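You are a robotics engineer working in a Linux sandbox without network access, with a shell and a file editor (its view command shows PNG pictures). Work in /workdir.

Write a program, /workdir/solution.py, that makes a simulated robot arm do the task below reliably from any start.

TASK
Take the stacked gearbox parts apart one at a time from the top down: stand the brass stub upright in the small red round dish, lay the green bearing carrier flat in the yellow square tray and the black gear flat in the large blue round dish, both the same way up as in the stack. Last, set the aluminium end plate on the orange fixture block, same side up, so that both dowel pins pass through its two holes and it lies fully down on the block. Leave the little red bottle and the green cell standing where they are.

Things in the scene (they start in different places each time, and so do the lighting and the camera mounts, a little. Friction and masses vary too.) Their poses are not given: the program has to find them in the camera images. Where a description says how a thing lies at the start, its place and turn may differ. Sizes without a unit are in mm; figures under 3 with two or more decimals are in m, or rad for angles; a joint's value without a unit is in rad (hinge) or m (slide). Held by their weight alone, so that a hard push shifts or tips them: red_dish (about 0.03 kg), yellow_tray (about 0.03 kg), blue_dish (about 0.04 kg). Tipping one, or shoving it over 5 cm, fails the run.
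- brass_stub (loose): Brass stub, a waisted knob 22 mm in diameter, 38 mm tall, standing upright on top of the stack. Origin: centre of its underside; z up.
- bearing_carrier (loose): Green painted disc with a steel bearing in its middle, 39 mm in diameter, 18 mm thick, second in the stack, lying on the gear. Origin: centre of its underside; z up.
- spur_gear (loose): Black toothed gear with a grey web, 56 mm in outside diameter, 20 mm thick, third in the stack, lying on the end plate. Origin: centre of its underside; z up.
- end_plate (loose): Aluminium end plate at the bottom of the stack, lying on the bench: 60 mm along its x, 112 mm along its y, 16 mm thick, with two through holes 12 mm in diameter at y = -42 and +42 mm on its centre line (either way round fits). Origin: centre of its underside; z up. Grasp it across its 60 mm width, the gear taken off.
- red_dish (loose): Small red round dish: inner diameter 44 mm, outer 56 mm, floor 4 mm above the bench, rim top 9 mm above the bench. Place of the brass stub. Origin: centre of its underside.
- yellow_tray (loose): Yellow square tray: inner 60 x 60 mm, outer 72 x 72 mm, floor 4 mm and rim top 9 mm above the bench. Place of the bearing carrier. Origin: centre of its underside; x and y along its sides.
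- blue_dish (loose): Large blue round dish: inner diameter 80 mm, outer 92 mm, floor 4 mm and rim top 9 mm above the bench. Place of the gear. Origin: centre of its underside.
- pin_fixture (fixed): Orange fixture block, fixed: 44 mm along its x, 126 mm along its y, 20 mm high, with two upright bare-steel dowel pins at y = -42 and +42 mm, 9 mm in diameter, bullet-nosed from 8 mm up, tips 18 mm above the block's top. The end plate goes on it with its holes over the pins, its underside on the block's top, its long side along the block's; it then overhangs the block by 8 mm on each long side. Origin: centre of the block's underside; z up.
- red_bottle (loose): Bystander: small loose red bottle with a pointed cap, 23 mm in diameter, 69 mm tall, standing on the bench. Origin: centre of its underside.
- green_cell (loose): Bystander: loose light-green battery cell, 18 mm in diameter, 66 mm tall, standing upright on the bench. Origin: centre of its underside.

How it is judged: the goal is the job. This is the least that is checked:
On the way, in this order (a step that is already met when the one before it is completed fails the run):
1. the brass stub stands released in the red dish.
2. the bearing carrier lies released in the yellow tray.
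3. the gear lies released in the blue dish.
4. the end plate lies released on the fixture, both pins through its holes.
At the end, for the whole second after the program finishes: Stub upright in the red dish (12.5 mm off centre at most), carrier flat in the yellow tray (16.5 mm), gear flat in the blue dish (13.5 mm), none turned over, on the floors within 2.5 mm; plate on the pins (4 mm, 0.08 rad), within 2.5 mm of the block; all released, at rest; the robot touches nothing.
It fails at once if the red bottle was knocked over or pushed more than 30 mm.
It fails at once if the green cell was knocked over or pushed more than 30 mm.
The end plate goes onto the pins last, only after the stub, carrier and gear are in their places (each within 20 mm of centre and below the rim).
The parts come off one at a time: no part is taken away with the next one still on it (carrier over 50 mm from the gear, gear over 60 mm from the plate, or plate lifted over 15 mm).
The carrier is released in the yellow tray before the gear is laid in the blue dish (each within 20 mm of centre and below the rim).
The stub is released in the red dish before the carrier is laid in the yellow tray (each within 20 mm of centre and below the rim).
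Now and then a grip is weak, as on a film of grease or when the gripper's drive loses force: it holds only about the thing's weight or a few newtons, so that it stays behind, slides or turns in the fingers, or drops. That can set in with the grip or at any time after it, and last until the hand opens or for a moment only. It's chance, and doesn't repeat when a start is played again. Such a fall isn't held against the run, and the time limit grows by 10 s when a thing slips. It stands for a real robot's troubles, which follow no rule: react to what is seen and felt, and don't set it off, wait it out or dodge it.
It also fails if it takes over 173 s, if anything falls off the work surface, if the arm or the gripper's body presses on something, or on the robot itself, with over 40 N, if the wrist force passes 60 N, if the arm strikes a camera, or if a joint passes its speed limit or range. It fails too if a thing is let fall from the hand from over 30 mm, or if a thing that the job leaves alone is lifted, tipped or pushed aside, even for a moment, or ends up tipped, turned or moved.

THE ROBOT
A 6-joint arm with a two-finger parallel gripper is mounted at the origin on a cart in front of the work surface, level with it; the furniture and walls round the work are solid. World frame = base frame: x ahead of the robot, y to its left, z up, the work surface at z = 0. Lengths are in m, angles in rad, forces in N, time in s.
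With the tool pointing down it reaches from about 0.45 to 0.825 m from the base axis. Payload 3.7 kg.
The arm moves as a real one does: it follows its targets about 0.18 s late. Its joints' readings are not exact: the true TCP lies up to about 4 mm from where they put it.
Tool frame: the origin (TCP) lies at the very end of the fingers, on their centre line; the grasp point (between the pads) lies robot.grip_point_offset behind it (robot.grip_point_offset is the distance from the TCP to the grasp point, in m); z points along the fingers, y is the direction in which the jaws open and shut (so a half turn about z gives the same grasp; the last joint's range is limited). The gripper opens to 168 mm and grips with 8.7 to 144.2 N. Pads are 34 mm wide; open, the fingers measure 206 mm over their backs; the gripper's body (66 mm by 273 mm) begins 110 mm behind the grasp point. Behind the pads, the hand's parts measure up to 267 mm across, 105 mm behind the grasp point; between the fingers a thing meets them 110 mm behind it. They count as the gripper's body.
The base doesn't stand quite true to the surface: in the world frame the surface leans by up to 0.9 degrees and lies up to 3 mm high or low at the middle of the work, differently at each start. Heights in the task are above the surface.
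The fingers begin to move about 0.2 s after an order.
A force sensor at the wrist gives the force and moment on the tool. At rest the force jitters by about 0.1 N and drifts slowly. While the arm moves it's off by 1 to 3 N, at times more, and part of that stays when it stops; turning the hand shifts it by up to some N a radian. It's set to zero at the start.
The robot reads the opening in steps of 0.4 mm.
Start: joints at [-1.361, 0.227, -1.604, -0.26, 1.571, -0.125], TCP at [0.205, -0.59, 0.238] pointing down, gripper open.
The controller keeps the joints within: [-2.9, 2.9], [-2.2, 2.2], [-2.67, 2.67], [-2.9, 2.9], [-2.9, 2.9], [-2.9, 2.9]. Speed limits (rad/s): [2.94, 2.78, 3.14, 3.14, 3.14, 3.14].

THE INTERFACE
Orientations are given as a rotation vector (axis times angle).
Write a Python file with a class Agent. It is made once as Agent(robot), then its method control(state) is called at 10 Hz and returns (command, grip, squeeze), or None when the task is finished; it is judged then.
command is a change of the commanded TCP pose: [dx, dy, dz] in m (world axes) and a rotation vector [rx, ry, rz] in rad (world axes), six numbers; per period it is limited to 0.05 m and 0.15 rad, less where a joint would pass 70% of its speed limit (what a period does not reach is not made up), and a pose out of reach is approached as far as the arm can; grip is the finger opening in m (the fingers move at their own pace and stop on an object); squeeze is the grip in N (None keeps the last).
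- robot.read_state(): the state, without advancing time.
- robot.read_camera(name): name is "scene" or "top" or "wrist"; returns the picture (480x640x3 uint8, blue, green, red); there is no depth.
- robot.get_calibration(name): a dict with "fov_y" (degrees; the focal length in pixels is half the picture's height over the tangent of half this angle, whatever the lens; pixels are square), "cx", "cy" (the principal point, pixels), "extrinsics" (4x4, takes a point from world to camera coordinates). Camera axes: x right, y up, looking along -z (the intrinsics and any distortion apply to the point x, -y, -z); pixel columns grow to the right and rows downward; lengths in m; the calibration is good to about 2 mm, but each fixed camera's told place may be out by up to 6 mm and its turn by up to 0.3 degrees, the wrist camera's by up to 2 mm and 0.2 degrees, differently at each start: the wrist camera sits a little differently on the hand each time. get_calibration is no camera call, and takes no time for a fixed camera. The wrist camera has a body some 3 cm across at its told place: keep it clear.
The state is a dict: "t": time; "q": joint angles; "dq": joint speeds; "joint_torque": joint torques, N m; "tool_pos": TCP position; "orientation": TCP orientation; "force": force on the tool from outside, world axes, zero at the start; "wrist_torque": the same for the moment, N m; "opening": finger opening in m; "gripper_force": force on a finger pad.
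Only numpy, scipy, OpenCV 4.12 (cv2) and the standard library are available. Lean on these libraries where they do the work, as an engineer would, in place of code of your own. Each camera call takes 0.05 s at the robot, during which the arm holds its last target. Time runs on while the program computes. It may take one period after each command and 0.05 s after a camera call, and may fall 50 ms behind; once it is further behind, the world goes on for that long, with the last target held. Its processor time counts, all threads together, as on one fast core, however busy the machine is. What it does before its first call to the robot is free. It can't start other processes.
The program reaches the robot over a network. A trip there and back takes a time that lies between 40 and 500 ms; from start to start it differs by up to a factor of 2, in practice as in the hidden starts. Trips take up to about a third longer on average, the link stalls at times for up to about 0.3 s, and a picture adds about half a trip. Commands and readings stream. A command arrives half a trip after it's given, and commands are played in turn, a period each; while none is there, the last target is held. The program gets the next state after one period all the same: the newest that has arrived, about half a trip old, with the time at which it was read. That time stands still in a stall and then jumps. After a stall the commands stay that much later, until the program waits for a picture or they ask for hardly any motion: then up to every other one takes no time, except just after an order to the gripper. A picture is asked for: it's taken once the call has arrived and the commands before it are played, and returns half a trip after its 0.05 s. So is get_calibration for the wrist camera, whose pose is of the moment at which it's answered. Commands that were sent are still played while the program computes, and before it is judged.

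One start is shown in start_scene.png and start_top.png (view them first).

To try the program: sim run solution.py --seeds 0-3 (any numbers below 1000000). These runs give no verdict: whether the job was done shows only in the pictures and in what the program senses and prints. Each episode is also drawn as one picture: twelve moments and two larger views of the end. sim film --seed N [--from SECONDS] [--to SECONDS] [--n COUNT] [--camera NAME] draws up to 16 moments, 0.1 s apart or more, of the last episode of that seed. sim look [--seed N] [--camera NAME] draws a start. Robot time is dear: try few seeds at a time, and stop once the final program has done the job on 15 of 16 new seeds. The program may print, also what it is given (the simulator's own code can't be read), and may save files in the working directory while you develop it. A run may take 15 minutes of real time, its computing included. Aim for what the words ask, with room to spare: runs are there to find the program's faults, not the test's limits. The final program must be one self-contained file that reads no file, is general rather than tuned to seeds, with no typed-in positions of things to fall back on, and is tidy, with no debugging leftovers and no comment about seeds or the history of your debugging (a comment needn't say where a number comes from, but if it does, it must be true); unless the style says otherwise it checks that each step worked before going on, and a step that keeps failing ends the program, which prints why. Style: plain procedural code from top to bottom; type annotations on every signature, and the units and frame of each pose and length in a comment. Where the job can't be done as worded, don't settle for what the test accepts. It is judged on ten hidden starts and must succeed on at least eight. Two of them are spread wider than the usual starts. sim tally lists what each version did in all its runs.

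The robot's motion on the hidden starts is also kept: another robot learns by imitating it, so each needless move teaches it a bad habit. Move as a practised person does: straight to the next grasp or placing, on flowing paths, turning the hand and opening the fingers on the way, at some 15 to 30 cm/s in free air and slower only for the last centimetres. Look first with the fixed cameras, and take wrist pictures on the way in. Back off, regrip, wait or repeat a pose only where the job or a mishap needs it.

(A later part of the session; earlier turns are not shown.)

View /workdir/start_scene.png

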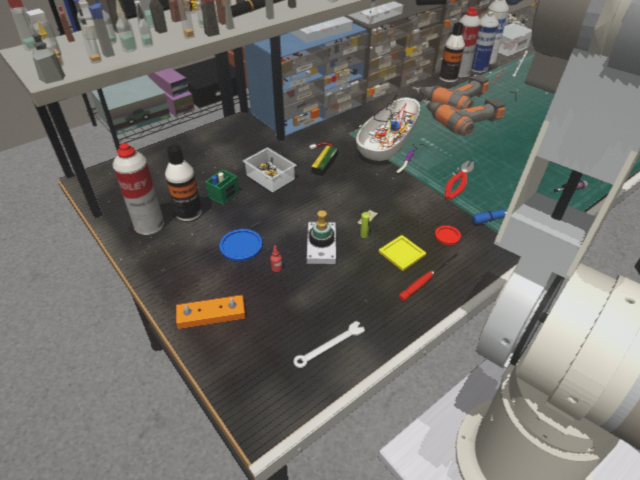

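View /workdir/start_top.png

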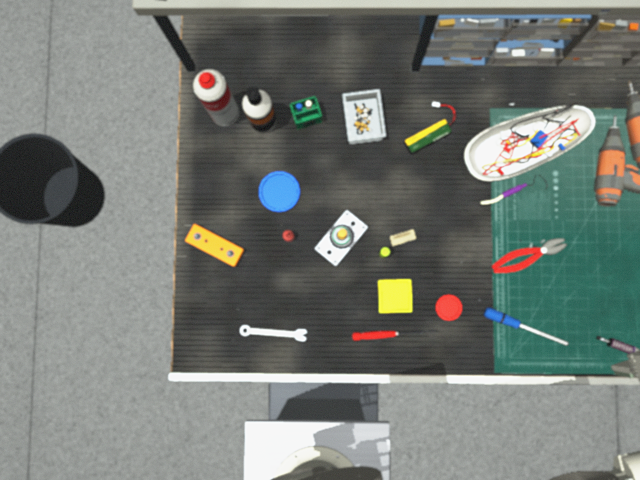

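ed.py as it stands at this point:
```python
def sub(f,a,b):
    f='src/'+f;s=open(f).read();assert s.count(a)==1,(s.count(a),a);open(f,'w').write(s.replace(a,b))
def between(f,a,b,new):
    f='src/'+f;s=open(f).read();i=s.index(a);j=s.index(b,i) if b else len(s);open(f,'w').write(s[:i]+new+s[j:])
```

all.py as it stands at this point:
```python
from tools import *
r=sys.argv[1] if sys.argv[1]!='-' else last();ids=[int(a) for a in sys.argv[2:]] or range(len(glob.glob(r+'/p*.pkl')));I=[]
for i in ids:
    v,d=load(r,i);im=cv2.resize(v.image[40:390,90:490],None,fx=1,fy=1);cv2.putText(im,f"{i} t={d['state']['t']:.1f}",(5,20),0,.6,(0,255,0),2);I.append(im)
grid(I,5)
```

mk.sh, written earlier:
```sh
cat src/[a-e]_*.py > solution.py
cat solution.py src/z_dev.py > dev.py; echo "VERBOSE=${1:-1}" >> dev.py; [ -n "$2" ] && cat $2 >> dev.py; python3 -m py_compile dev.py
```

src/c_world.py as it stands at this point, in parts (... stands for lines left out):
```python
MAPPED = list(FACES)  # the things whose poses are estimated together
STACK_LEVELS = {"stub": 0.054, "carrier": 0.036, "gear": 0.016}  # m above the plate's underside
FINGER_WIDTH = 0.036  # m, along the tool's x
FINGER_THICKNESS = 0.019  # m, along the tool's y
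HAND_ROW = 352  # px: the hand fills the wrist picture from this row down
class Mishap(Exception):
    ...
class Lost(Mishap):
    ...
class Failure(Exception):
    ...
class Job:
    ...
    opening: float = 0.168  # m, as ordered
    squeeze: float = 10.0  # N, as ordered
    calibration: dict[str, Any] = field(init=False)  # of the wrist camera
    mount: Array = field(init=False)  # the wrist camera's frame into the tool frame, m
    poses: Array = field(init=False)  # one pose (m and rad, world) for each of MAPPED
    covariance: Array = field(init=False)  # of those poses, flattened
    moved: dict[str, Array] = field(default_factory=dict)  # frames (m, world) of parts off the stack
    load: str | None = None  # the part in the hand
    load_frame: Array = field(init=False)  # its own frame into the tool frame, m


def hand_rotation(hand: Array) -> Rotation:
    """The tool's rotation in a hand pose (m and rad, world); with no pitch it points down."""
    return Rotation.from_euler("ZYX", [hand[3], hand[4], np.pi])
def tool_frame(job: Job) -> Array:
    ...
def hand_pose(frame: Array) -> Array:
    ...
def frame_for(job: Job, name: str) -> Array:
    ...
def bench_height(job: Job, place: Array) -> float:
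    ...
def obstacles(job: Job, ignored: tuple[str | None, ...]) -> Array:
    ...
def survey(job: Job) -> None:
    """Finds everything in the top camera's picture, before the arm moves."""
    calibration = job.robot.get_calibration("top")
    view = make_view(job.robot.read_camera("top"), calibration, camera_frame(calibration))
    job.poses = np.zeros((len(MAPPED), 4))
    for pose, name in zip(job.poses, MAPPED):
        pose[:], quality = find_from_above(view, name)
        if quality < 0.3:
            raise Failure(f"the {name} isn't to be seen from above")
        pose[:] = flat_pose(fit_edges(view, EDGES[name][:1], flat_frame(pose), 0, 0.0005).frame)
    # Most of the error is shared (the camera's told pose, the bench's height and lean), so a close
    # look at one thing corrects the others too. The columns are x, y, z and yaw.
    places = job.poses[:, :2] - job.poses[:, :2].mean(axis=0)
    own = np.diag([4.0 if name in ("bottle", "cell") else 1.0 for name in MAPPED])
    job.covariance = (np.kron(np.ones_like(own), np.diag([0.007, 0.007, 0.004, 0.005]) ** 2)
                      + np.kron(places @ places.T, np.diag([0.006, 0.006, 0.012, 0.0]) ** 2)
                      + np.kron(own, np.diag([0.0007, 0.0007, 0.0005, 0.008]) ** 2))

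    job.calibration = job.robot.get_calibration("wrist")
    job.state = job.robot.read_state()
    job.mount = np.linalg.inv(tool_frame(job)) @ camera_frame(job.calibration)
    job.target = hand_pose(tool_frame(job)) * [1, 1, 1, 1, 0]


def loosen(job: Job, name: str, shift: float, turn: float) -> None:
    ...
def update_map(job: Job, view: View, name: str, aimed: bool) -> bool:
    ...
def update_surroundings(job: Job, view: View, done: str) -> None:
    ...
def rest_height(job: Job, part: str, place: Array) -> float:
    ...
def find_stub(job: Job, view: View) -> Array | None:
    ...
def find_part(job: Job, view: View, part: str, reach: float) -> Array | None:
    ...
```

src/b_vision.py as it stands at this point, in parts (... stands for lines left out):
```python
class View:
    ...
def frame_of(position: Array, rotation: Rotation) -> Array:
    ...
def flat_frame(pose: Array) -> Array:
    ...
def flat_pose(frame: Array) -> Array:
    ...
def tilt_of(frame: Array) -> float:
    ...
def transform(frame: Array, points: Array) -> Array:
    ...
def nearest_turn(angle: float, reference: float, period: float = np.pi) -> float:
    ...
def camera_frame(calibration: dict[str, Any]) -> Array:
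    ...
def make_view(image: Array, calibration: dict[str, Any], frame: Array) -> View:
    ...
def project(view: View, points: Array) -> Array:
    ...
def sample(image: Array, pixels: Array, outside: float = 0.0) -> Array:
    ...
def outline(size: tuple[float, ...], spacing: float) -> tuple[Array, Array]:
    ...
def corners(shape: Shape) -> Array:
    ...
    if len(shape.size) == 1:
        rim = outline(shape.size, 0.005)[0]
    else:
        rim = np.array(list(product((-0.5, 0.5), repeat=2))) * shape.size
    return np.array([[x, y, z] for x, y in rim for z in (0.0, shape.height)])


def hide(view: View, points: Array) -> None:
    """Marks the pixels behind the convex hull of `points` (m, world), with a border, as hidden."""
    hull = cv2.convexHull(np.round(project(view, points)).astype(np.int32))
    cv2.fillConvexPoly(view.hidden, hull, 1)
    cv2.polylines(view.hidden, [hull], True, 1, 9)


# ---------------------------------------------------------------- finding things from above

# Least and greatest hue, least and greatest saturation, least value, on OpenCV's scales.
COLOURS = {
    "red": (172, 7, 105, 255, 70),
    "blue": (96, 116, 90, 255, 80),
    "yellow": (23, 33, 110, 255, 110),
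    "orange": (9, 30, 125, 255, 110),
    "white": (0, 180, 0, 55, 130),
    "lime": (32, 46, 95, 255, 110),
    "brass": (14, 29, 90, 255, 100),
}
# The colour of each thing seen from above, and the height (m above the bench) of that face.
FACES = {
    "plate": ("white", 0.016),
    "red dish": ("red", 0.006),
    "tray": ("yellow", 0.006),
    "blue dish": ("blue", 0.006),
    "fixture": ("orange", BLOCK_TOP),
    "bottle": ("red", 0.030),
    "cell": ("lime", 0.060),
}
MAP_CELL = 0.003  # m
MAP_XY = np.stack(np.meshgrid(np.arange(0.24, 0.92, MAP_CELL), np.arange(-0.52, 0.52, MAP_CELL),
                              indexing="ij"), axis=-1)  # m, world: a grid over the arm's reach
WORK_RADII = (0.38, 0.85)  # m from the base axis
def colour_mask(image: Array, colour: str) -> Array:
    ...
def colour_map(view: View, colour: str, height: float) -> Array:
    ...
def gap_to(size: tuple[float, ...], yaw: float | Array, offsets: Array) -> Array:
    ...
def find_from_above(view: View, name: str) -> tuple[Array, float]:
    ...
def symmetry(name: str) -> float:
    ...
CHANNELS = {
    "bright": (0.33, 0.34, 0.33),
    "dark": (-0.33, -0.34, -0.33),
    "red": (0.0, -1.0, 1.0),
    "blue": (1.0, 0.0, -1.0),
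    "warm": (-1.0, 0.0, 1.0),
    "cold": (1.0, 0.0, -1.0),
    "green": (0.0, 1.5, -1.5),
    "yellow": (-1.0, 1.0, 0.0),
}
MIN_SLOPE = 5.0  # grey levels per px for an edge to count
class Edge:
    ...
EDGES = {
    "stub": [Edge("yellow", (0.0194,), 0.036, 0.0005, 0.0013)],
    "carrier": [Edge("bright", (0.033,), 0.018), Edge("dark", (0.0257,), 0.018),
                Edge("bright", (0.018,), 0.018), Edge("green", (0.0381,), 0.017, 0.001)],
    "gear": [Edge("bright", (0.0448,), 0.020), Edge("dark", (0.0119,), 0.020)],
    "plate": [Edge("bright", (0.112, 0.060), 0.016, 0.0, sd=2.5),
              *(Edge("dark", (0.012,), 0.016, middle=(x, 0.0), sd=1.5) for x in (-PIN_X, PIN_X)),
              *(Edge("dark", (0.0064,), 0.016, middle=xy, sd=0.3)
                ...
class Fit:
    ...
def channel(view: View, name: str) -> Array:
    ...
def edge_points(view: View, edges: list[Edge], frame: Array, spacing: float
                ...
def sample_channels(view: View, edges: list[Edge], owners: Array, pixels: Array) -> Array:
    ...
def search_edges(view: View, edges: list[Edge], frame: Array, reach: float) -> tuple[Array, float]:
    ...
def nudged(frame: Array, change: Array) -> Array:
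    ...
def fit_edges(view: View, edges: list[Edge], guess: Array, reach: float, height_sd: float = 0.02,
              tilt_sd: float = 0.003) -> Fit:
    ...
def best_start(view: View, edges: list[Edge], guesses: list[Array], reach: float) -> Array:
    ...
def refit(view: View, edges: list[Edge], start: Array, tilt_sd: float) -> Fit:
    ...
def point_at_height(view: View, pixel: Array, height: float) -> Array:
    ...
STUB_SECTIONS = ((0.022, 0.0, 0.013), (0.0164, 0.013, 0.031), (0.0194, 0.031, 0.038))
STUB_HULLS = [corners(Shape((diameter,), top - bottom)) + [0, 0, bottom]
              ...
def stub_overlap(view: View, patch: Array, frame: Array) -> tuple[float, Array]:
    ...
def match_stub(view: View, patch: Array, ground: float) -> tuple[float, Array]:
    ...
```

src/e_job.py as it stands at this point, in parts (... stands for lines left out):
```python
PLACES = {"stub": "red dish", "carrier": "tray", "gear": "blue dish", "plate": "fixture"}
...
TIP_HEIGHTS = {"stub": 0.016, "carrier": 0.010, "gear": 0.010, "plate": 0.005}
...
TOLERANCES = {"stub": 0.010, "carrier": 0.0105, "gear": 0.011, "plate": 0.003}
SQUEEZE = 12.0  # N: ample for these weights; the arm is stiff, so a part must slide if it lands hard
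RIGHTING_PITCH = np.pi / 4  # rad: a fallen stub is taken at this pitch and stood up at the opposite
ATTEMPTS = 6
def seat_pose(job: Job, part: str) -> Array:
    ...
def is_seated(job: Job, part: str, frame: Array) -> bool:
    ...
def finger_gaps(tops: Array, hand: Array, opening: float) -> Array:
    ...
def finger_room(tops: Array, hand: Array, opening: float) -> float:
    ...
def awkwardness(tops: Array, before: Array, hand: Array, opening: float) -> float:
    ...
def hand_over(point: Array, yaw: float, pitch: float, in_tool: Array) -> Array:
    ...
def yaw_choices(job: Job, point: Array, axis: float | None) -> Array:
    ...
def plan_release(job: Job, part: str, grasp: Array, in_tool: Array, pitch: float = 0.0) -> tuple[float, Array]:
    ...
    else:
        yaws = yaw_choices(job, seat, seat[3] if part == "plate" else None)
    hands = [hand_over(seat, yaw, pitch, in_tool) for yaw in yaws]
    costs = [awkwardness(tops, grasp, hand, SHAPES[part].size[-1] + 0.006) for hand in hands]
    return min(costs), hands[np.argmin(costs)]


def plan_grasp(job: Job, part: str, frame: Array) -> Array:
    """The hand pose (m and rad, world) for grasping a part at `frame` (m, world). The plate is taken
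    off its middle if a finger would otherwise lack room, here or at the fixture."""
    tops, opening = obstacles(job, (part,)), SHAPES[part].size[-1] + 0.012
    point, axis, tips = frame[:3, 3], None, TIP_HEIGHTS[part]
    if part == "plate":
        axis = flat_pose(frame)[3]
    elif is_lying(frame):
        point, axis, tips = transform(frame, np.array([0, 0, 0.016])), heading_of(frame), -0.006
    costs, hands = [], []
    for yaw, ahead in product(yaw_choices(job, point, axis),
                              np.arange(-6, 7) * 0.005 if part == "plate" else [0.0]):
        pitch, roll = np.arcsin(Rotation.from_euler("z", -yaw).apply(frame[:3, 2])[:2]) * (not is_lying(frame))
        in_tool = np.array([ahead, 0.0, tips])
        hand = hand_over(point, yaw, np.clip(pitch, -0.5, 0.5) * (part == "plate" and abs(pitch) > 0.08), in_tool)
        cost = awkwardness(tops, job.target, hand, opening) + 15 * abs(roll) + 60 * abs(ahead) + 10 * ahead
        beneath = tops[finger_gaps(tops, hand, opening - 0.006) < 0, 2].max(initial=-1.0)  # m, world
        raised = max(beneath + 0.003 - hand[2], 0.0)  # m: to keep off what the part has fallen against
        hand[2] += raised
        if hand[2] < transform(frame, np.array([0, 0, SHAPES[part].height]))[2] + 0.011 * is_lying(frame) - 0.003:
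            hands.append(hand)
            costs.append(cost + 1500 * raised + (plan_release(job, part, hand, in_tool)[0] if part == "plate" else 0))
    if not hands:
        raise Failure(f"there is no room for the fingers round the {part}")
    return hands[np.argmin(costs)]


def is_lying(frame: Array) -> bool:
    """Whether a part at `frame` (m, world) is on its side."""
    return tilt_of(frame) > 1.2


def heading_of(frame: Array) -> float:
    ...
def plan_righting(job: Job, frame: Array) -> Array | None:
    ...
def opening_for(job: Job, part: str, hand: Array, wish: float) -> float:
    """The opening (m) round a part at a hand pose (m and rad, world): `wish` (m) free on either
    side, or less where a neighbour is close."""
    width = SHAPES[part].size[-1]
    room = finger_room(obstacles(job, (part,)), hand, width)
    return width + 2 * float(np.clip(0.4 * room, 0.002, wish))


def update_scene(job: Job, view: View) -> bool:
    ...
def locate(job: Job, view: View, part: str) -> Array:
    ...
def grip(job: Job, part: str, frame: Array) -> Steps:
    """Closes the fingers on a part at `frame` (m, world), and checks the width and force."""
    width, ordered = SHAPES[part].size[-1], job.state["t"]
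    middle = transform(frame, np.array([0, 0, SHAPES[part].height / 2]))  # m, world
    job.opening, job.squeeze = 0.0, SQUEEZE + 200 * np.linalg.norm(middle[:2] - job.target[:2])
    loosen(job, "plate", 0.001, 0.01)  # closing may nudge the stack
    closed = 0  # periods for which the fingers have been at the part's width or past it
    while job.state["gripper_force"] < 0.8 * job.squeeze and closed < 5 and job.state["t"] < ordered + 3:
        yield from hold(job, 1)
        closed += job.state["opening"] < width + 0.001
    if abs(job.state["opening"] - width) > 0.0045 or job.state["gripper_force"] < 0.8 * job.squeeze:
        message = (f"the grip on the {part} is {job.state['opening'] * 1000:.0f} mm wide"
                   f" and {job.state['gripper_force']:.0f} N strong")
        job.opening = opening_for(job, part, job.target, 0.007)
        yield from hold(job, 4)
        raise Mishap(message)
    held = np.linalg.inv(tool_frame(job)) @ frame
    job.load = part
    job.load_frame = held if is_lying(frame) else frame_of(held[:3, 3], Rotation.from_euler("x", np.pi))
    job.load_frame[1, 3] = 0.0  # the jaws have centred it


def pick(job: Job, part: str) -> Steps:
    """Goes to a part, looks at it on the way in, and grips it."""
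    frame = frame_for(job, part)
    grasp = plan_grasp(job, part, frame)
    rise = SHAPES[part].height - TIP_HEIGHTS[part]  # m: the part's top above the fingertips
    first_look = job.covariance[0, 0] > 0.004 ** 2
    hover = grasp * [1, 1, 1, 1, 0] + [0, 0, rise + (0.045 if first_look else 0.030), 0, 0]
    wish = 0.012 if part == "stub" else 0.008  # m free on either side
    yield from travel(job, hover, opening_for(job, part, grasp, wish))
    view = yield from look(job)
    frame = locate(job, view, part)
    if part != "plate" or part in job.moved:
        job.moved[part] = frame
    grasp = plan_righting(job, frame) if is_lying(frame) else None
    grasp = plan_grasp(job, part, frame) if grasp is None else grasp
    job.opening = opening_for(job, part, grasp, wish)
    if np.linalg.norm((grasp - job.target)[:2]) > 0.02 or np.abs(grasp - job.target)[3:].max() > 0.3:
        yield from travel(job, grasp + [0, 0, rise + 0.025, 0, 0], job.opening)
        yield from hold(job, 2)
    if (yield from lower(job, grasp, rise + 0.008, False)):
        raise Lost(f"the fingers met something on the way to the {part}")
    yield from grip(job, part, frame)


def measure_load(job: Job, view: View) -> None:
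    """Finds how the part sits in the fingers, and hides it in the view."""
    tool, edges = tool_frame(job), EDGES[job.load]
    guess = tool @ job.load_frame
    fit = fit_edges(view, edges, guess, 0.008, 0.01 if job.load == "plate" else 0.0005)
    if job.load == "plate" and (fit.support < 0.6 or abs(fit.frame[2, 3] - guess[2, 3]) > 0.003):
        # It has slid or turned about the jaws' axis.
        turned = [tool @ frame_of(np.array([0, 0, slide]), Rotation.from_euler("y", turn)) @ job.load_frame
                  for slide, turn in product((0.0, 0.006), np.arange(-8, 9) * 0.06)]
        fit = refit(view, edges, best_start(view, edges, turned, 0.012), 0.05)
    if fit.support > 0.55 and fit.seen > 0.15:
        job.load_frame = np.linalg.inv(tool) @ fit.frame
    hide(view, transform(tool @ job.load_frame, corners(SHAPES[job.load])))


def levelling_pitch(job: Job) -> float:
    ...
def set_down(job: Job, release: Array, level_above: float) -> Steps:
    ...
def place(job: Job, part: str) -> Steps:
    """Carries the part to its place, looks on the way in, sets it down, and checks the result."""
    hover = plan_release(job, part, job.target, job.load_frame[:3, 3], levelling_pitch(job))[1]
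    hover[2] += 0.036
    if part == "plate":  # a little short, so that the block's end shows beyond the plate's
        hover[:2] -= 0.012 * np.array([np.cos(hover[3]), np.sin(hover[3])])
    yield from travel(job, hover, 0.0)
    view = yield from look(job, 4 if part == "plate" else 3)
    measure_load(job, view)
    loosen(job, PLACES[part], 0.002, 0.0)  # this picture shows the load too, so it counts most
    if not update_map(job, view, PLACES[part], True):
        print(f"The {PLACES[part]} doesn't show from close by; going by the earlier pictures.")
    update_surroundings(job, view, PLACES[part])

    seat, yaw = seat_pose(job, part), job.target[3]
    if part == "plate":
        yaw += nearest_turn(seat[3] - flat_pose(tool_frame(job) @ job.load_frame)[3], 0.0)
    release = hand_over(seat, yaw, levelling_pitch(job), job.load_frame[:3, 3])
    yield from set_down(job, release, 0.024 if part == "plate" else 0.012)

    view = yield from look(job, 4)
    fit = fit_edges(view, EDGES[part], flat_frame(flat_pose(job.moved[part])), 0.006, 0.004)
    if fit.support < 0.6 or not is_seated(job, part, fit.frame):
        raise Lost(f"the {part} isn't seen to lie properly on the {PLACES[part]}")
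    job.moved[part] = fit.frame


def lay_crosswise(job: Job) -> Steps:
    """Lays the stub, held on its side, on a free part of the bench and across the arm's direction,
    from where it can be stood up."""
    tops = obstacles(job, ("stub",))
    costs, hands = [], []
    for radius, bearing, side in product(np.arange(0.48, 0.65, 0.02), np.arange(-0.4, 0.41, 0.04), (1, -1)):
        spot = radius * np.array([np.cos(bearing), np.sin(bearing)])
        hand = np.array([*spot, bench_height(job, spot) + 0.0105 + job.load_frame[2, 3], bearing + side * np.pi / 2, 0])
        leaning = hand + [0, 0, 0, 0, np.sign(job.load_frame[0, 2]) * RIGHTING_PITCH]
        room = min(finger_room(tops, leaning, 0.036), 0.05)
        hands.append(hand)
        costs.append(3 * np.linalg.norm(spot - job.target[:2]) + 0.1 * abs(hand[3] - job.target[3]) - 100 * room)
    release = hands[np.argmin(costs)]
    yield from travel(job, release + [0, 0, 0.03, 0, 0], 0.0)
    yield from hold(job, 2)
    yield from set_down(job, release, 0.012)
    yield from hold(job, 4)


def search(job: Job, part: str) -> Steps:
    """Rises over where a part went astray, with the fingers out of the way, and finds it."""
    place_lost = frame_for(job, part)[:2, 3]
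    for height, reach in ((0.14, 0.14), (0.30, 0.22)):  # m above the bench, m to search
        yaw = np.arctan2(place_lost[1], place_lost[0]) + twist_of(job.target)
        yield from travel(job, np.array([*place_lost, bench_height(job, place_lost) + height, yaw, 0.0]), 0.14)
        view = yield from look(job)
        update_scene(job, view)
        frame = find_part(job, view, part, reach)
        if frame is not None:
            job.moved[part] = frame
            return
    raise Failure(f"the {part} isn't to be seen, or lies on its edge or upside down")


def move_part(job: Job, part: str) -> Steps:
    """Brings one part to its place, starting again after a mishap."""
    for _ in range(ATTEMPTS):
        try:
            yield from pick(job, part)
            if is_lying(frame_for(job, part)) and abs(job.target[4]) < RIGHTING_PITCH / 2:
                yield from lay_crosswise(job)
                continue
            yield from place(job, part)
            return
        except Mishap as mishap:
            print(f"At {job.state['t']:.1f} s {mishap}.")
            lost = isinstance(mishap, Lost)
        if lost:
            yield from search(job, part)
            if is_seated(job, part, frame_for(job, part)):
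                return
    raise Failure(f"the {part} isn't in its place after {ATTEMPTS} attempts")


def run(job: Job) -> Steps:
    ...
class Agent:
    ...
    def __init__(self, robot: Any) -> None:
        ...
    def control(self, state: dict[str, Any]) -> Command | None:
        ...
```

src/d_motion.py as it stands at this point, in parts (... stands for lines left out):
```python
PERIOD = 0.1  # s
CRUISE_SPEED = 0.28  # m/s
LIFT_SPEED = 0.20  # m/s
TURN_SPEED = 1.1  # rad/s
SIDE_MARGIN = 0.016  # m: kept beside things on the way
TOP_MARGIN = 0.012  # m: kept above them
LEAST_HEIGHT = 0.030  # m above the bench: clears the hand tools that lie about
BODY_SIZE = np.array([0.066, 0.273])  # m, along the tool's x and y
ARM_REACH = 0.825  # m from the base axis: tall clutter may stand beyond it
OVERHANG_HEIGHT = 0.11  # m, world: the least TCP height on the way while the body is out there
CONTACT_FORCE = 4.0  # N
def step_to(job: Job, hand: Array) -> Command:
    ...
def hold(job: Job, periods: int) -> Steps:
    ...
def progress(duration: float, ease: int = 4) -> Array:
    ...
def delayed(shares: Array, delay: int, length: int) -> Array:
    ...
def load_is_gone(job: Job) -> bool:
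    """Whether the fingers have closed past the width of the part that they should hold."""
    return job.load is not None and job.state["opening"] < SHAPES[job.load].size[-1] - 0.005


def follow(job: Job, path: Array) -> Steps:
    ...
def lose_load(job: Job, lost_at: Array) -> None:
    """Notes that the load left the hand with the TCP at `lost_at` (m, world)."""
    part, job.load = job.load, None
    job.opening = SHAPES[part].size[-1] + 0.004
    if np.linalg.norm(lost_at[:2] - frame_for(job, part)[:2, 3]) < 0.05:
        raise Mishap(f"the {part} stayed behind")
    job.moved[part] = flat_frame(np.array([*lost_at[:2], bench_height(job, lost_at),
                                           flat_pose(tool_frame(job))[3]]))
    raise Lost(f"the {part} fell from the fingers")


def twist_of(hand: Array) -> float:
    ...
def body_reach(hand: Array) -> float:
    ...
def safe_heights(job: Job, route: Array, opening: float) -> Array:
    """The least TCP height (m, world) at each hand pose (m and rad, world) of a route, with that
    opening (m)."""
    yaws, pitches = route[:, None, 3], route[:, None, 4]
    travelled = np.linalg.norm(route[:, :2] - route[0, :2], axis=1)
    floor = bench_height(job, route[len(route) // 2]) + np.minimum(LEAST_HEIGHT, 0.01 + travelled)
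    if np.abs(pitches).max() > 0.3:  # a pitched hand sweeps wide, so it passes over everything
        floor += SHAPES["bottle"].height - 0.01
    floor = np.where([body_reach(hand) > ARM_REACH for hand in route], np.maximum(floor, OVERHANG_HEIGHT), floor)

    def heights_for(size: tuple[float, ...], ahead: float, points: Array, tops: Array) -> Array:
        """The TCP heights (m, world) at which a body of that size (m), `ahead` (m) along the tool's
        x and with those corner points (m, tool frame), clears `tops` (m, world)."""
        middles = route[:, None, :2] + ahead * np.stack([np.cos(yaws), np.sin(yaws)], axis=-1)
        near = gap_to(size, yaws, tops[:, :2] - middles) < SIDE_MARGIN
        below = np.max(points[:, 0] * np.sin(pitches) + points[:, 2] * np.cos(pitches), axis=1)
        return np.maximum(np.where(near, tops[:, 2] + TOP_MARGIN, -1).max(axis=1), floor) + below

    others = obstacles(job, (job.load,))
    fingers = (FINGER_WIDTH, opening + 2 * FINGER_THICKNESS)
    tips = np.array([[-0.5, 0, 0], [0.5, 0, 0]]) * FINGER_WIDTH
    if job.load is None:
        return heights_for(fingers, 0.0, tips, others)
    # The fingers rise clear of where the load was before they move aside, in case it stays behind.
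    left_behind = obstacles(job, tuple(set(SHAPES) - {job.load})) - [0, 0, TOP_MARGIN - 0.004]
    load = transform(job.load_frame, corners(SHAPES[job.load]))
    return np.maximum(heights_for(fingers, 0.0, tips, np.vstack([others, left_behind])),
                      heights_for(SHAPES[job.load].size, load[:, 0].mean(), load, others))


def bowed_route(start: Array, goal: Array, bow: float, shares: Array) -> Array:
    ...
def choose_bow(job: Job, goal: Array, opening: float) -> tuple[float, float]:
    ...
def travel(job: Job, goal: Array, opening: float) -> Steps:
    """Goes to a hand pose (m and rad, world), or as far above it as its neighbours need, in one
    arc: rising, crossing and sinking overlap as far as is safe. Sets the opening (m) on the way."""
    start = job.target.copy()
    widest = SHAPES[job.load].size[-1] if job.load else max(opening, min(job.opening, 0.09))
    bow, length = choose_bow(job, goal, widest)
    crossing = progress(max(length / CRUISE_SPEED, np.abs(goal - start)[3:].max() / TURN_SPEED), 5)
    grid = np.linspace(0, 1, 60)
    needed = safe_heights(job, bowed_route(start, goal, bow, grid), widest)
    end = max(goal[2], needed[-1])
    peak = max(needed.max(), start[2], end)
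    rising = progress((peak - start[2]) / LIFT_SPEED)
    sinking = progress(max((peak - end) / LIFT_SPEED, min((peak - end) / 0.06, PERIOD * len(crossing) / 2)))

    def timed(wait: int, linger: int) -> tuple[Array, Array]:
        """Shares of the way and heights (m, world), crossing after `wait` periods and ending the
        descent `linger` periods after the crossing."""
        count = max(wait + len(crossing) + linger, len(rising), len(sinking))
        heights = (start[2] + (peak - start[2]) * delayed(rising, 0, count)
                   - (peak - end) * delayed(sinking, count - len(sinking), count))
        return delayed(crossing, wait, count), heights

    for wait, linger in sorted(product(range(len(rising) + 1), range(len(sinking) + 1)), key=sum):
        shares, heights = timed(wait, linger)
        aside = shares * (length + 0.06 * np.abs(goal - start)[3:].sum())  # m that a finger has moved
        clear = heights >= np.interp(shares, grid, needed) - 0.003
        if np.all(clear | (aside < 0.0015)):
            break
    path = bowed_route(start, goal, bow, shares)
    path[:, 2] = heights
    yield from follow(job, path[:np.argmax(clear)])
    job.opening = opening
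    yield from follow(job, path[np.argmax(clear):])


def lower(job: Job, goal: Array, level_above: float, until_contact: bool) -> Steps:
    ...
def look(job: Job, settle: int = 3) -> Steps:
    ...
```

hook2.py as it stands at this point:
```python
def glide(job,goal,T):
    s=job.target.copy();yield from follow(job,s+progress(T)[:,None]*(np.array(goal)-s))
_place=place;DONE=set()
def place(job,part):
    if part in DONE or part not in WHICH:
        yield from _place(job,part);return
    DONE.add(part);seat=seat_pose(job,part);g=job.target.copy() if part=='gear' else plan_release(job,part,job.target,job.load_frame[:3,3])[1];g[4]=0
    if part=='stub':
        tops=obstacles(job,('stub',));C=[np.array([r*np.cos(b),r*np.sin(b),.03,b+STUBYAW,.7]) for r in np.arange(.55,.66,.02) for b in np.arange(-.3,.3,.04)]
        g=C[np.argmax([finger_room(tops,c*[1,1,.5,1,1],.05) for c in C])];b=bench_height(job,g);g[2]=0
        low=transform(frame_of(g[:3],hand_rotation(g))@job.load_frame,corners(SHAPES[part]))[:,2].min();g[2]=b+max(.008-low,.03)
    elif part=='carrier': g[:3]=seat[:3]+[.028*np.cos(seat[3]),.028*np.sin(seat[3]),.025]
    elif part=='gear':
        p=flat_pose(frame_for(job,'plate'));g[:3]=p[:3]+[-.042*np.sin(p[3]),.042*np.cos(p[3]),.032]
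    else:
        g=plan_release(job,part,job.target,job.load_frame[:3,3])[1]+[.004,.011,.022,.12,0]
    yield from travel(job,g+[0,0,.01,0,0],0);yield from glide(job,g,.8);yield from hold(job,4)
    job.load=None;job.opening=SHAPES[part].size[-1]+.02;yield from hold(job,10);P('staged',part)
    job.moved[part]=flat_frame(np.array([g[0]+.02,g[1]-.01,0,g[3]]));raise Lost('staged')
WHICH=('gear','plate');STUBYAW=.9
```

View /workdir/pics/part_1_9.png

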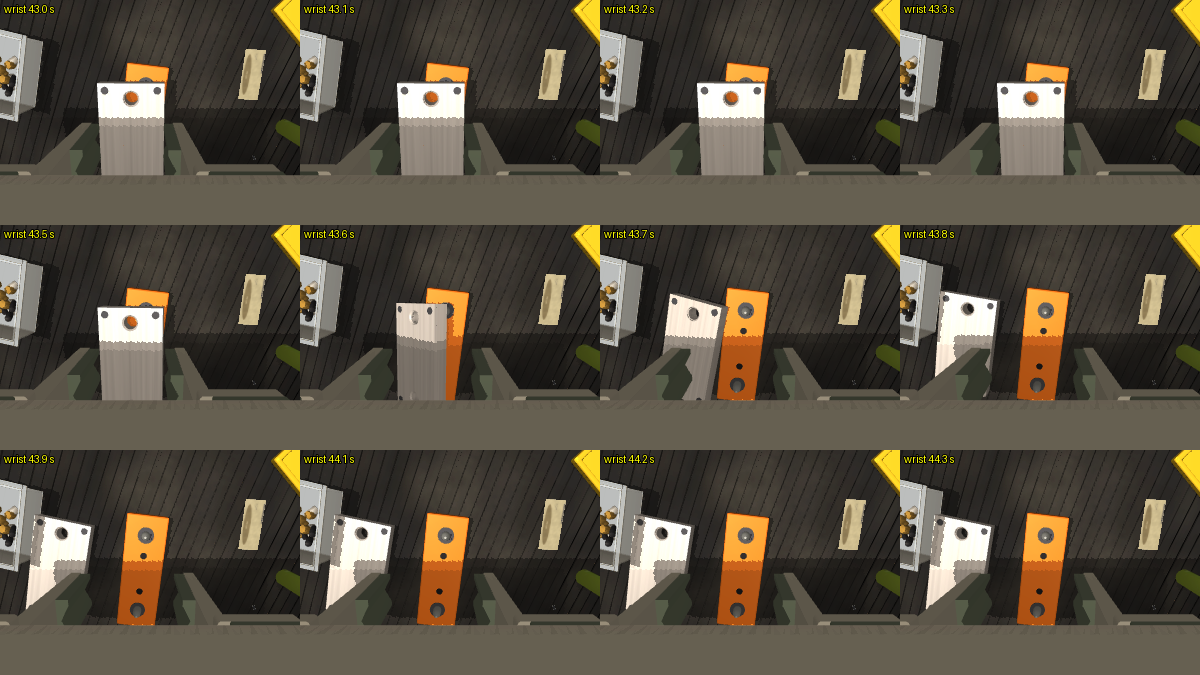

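```bash
cd /workdir; python3 - <<'E'
from ed import *
sub('c_world.py','''    load: str | None''','''    clutter: Array = field(init=False)  # points (m, world x and y) where other things lie
    span: float = field(init=False)  # m: the width between the jaws of the part being handled
    load: str | None''')
sub('c_world.py','''    # Most of the error is shared''','''    cluttered = cv2.erode(colour_map(view, "not bench", 0.015), np.ones((2, 2))) > 0.5
    for pose, name in zip(job.poses, MAPPED):
        cluttered &= gap_to(SHAPES[name].size, pose[3], MAP_XY - pose[:2]) > 0.012
    job.clutter = MAP_XY[cluttered]

    # Most of the error is shared''')
sub('b_vision.py','''    "brass": (14, 29, 90, 255, 100),
''','''    "brass": (14, 29, 90, 255, 100),
    "not bench": (0, 180, 0, 255, 145),
''')
sub('b_vision.py','cv2.polylines(view.hidden, [hull], True, 1, 9)','cv2.polylines(view.hidden, [hull], True, 1, border)')
sub('b_vision.py','''def hide(view: View, points: Array) -> None:
    """Marks the pixels behind the convex hull of `points` (m, world), with a border, as hidden."""''','''def hide(view: View, points: Array, border: int = 9) -> None:
    """Marks as hidden the convex hull of `points` (m, world), outlined `border` px thick."""''')
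sub('e_job.py','corners(SHAPES[job.load])))\n\n\ndef levelling','corners(SHAPES[job.load])), 3)\n\n\ndef levelling')
sub('e_job.py','hover[:2] -= 0.012','hover[:2] -= 0.004')
sub('d_motion.py','< SHAPES[job.load].size[-1] - 0.005','< job.span - 0.005')
sub('d_motion.py','job.opening = SHAPES[part].size[-1] + 0.004','job.opening = job.span + 0.004')
sub('d_motion.py','widest = SHAPES[job.load].size[-1] if job.load else max(opening, min(job.opening, 0.09))','widest = job.span if job.load else max(opening, min(job.opening, 0.126))')
sub('d_motion.py','''    return np.maximum(heights_for(fingers, 0.0, tips, np.vstack([others, left_behind])),
                      heights_for(SHAPES[job.load].size,''','''    size = tuple(np.ptp(load, axis=0)[:len(SHAPES[job.load].size)])
    return np.maximum(heights_for(fingers, 0.0, tips, np.vstack([others, left_behind])),
                      heights_for(size,''')
between('e_job.py','def plan_grasp','def is_lying','''def span_of(part: str, frame: Array, yaw: float) -> float:
    """The width (m) between the jaws of a part at `frame` (m, world), for a hand of that yaw (rad)."""
    lengthwise = abs(nearest_turn(yaw - flat_pose(frame)[3], 0.0)) > np.pi / 4
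    return SHAPES[part].size[0 if lengthwise else -1]


def clutter_cost(job: Job, hand: Array, opening: float) -> float:
    """The cost of having other things near the fingers at a hand pose (m and rad, world) and that
    opening (m)."""
    gaps = gap_to((FINGER_WIDTH, opening + 2 * FINGER_THICKNESS), hand[3], job.clutter - hand[:2])
    return min(1.0 * np.sum(gaps < 0.01), 30.0)


def plan_grasp(job: Job, part: str, frame: Array) -> Array:
    """The hand pose (m and rad, world) for grasping a part at `frame` (m, world). The plate is taken
    off its middle if a finger would otherwise lack room, here or at the fixture, and by its ends if
    it has fallen against something."""
    tops, fallen = obstacles(job, (part,)), part in job.moved
    point, tips = frame[:3, 3], TIP_HEIGHTS[part]
    highest = transform(frame, np.array([0, 0, SHAPES[part].height]))[2] - 0.003  # m, world: of the tips
    if part == "plate":
        axis = flat_pose(frame)[3]
        options = list(product(yaw_choices(job, point, axis), np.arange(-6, 7) * 0.005))
        options += list(product(yaw_choices(job, point, axis + np.pi / 2), [-0.01, 0.0, 0.01] * fallen))
    elif is_lying(frame):
        point, tips, highest = transform(frame, np.array([0, 0, 0.016])), -0.006, highest + 0.003
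        options = list(product(yaw_choices(job, point, heading_of(frame)), [0.0]))
    else:
        options = list(product(yaw_choices(job, point, None), [0.0]))
    costs, hands = [], []
    for yaw, ahead in options:  # rad, and m from the pads' middle to the part's along the tool's x
        span, in_tool = span_of(part, frame, yaw), np.array([ahead, 0.0, tips])
        pitch, roll = np.arcsin(Rotation.from_euler("z", -yaw).apply(frame[:3, 2])[:2]) * (not is_lying(frame))
        pitch = np.clip(pitch, -0.5, 0.5) if part == "plate" and abs(pitch) > 0.08 else 0.0
        hand = hand_over(point, yaw, pitch, in_tool)
        cost = awkwardness(tops, job.target, hand, span + 0.012) + 15 * abs(roll) + 60 * abs(ahead) + 10 * ahead
        if fallen:
            cost += clutter_cost(job, hand, span + 0.012)
        if span > SHAPES[part].size[-1]:
            cost += 20
        elif part == "plate":
            cost += min(plan_release(job, part, hand, in_tool)[0], 19)
        beneath = tops[finger_gaps(tops, hand, span + 0.006) < 0, 2].max(initial=-1.0)  # m, world
        raised = max(beneath + 0.003 - hand[2], 0.0)  # m: to keep off what the part lies against
        if hand[2] + raised < highest:
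            hands.append(hand + [0, 0, raised, 0, 0])
            costs.append(cost + 1500 * raised)
    if not hands:
        raise Failure(f"there is no room for the fingers round the {part}")
    return hands[np.argmin(costs)]


''')
sub('e_job.py','''    width = SHAPES[part].size[-1]
    room = finger_room(obstacles(job, (part,)), hand, width)
    return width + 2''','''    room = finger_room(obstacles(job, (part,)), hand, job.span)
    return job.span + 2''')
sub('e_job.py','width, ordered = SHAPES[part].size[-1], job.state["t"]','ordered = job.state["t"]')
sub('e_job.py','< width + 0.001','< job.span + 0.001')
sub('e_job.py','abs(job.state["opening"] - width)','abs(job.state["opening"] - job.span)')
sub('e_job.py','''    job.load_frame = held if is_lying(frame) else frame_of(held[:3, 3], Rotation.from_euler("x", np.pi))
''','''    turn = np.pi / 2 if job.span > SHAPES[part].size[-1] else 0.0  # rad: the jaws square the part up
    job.load_frame = held if is_lying(frame) else frame_of(held[:3, 3], Rotation.from_euler("ZX", [turn, np.pi]))
''')
between('e_job.py','def pick','def measure_load','''def pick(job: Job, part: str) -> Steps:
    """Goes to a part, looks at it on the way in, and grips it."""
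    frame = frame_for(job, part)
    grasp = plan_grasp(job, part, frame)
    job.span = span_of(part, frame, grasp[3])
    rise = SHAPES[part].height - TIP_HEIGHTS[part]  # m: the part's top above the fingertips
    first_look = job.covariance[0, 0] > 0.004 ** 2
    hover = grasp * [1, 1, 1, 1, 0] + [0, 0, rise + (0.045 if first_look else 0.030), 0, 0]
    wish = 0.012 if part == "stub" else 0.008  # m free on either side
    yield from travel(job, hover, opening_for(job, part, grasp, wish))

    view = yield from look(job)
    frame = locate(job, view, part)
    grasp = plan_righting(job, frame) if is_lying(frame) else None
    grasp = plan_grasp(job, part, frame) if grasp is None else grasp
    if part != "plate" or part in job.moved:
        job.moved[part] = frame
    job.span = span_of(part, frame, grasp[3])
    opening = opening_for(job, part, grasp, wish)
    if np.linalg.norm((grasp - job.target)[:2]) > 0.025 or np.abs(grasp - job.target)[3:].max() > 0.3:
        yield from travel(job, grasp + [0, 0, rise + 0.025, 0, 0], opening)
        yield from hold(job, 2)
    job.opening = opening
    if (yield from lower(job, grasp, rise + 0.008, False)):
        raise Lost(f"the fingers met something on the way to the {part}")
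    yield from grip(job, part, frame)


''')
between('e_job.py','def lay_crosswise','def search','''def lay_aside(job: Job) -> Steps:
    """Lays the load, which can't be placed as it is held, on a free part of the bench, with the jaws
    along the arm's direction. From there it can be taken the right way."""
    tops = obstacles(job, (job.load,))
    taken = np.vstack([tops[:, :2], job.clutter])  # m, world
    hang = transform(job.load_frame, corners(SHAPES[job.load]))[:, 2].max()  # m below the fingertips
    lean = np.round(job.load_frame[0, 2]) * RIGHTING_PITCH  # rad: the pitch of the next grasp
    costs, hands = [], []
    for radius, bearing in product(np.arange(0.49, 0.64, 0.02), np.arange(-0.4, 0.41, 0.04)):
        spot = radius * np.array([np.cos(bearing), np.sin(bearing)])
        free = min(np.linalg.norm(taken - spot, axis=1).min(), 0.08)  # m
        for side in (1, -1):
            hand = np.array([*spot, bench_height(job, spot) + hang, bearing + side * np.pi / 2, 0.0])
            room = min(finger_room(tops, hand + [0, 0, 0, 0, lean], job.span + 0.014), 0.03)
            hands.append(hand)
            costs.append(3 * np.linalg.norm(spot - job.target[:2]) + 0.1 * abs(hand[3] - job.target[3])
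                         - 100 * (free + room))
    release = hands[np.argmin(costs)]
    yield from travel(job, release + [0, 0, 0.03, 0, 0], 0.0)
    yield from hold(job, 2)
    yield from set_down(job, release, 0.012)
    yield from hold(job, 4)


''')
sub('e_job.py','''            if is_lying(frame_for(job, part)) and abs(job.target[4]) < RIGHTING_PITCH / 2:
                yield from lay_crosswise(job)''','''            if abs(job.load_frame[2, 2]) < 0.4 or job.span > SHAPES[part].size[-1]:  # on its side or by its ends
                yield from lay_aside(job)''')
sub('e_job.py',"""with the fingers out of the way, and finds it.\"\"\"""","""with the fingers out of the way, and finds it.\"\"\"""")
sub('e_job.py','yaw, 0.0]), 0.14)','yaw, 0.0]), 0.126)')
E
sed -i "s/WHICH=('gear',/WHICH=(/" hook2.py
sh mk.sh 0 hook2.py; sim run dev.py --seeds 4,9;cat > two.sh <<'E'
for r in $(ls -td d/run_* | head -$1); do python3 all.py $r $(seq $2 $(($(ls $r/p*.pkl | wc -l)-1))); mv m.png m_$(basename $r).png; done; python3 -c "
import cv2,glob,numpy as np,os
F=glob.glob('m_run_*.png');print(F);cv2.imwrite('m.png',np.vstack([cv2.imread(f) for f in F]));[os.remove(f) for f in F]"
E
sh two.sh 2 9
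```

View /workdir/m.png

```text
seed 4: ran (57.48 s, 2.34 s of it while the program computed)
  peaks (forces smoothed over 0.04 s; joint_speed as a share of its limit): {'wrist_N': 18.34, 'joint_speed': 0.35}
  printed:
    d/run_0d48d6
    [  9.7] lower stub touch True meas-goal 1.0 cmd-goal -0.6 [-0.8 -0.9  4. ]
    [ 18.1] lower carrier touch True meas-goal 1.6 cmd-goal -0.2 [-2.1  1.3 11.1]
    [ 26.4] lower gear touch True meas-goal -0.5 cmd-goal -2.1 [-2.4 -0.6  7.6]
    [ 35.1] staged plate
    At 35.1 s staged.
    [ 45.6] lower plate touch True meas-goal -0.3 cmd-goal -2.0 [-1.  -1.9  4.6]
    [ 54.5] lower plate touch True meas-goal 0.9 cmd-goal -1.1 [-0.6  1.4  4.3]
    Done: all four parts are in their places.
seed 9: ran (55.88 s, 4.01 s of it while the program computed)
  peaks (forces smoothed over 0.04 s; joint_speed as a share of its limit): {'wrist_N': 18.63, 'joint_speed': 0.28}
  printed:
    d/run_394218
    [ 10.1] lower stub touch True meas-goal -0.0 cmd-goal -2.0 [-1.3 -0.4  6.9]
    [ 18.7] lower carrier touch True meas-goal 0.7 cmd-goal -0.8 [-0.6  0.8  5.3]
    At 24.7 s the gear stayed behind.
    [ 30.5] lower gear touch True meas-goal 0.4 cmd-goal -1.4 [-1.1 -0.   4.1]
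    [ 39.0] staged plate
    At 39.0 s staged.
    [ 53.1] lower plate touch True meas-goal 1.6 cmd-goal -0.0 [-0.5  0.3  4.4]
    Done: all four parts are in their places.
seed 4 drawn, picture: /workdir/pics/film_18_4.png
seed 9 drawn, picture: /workdir/pics/film_18_9.png
2 run
['m_run_394218.png', 'm_run_0d48d6.png']
```

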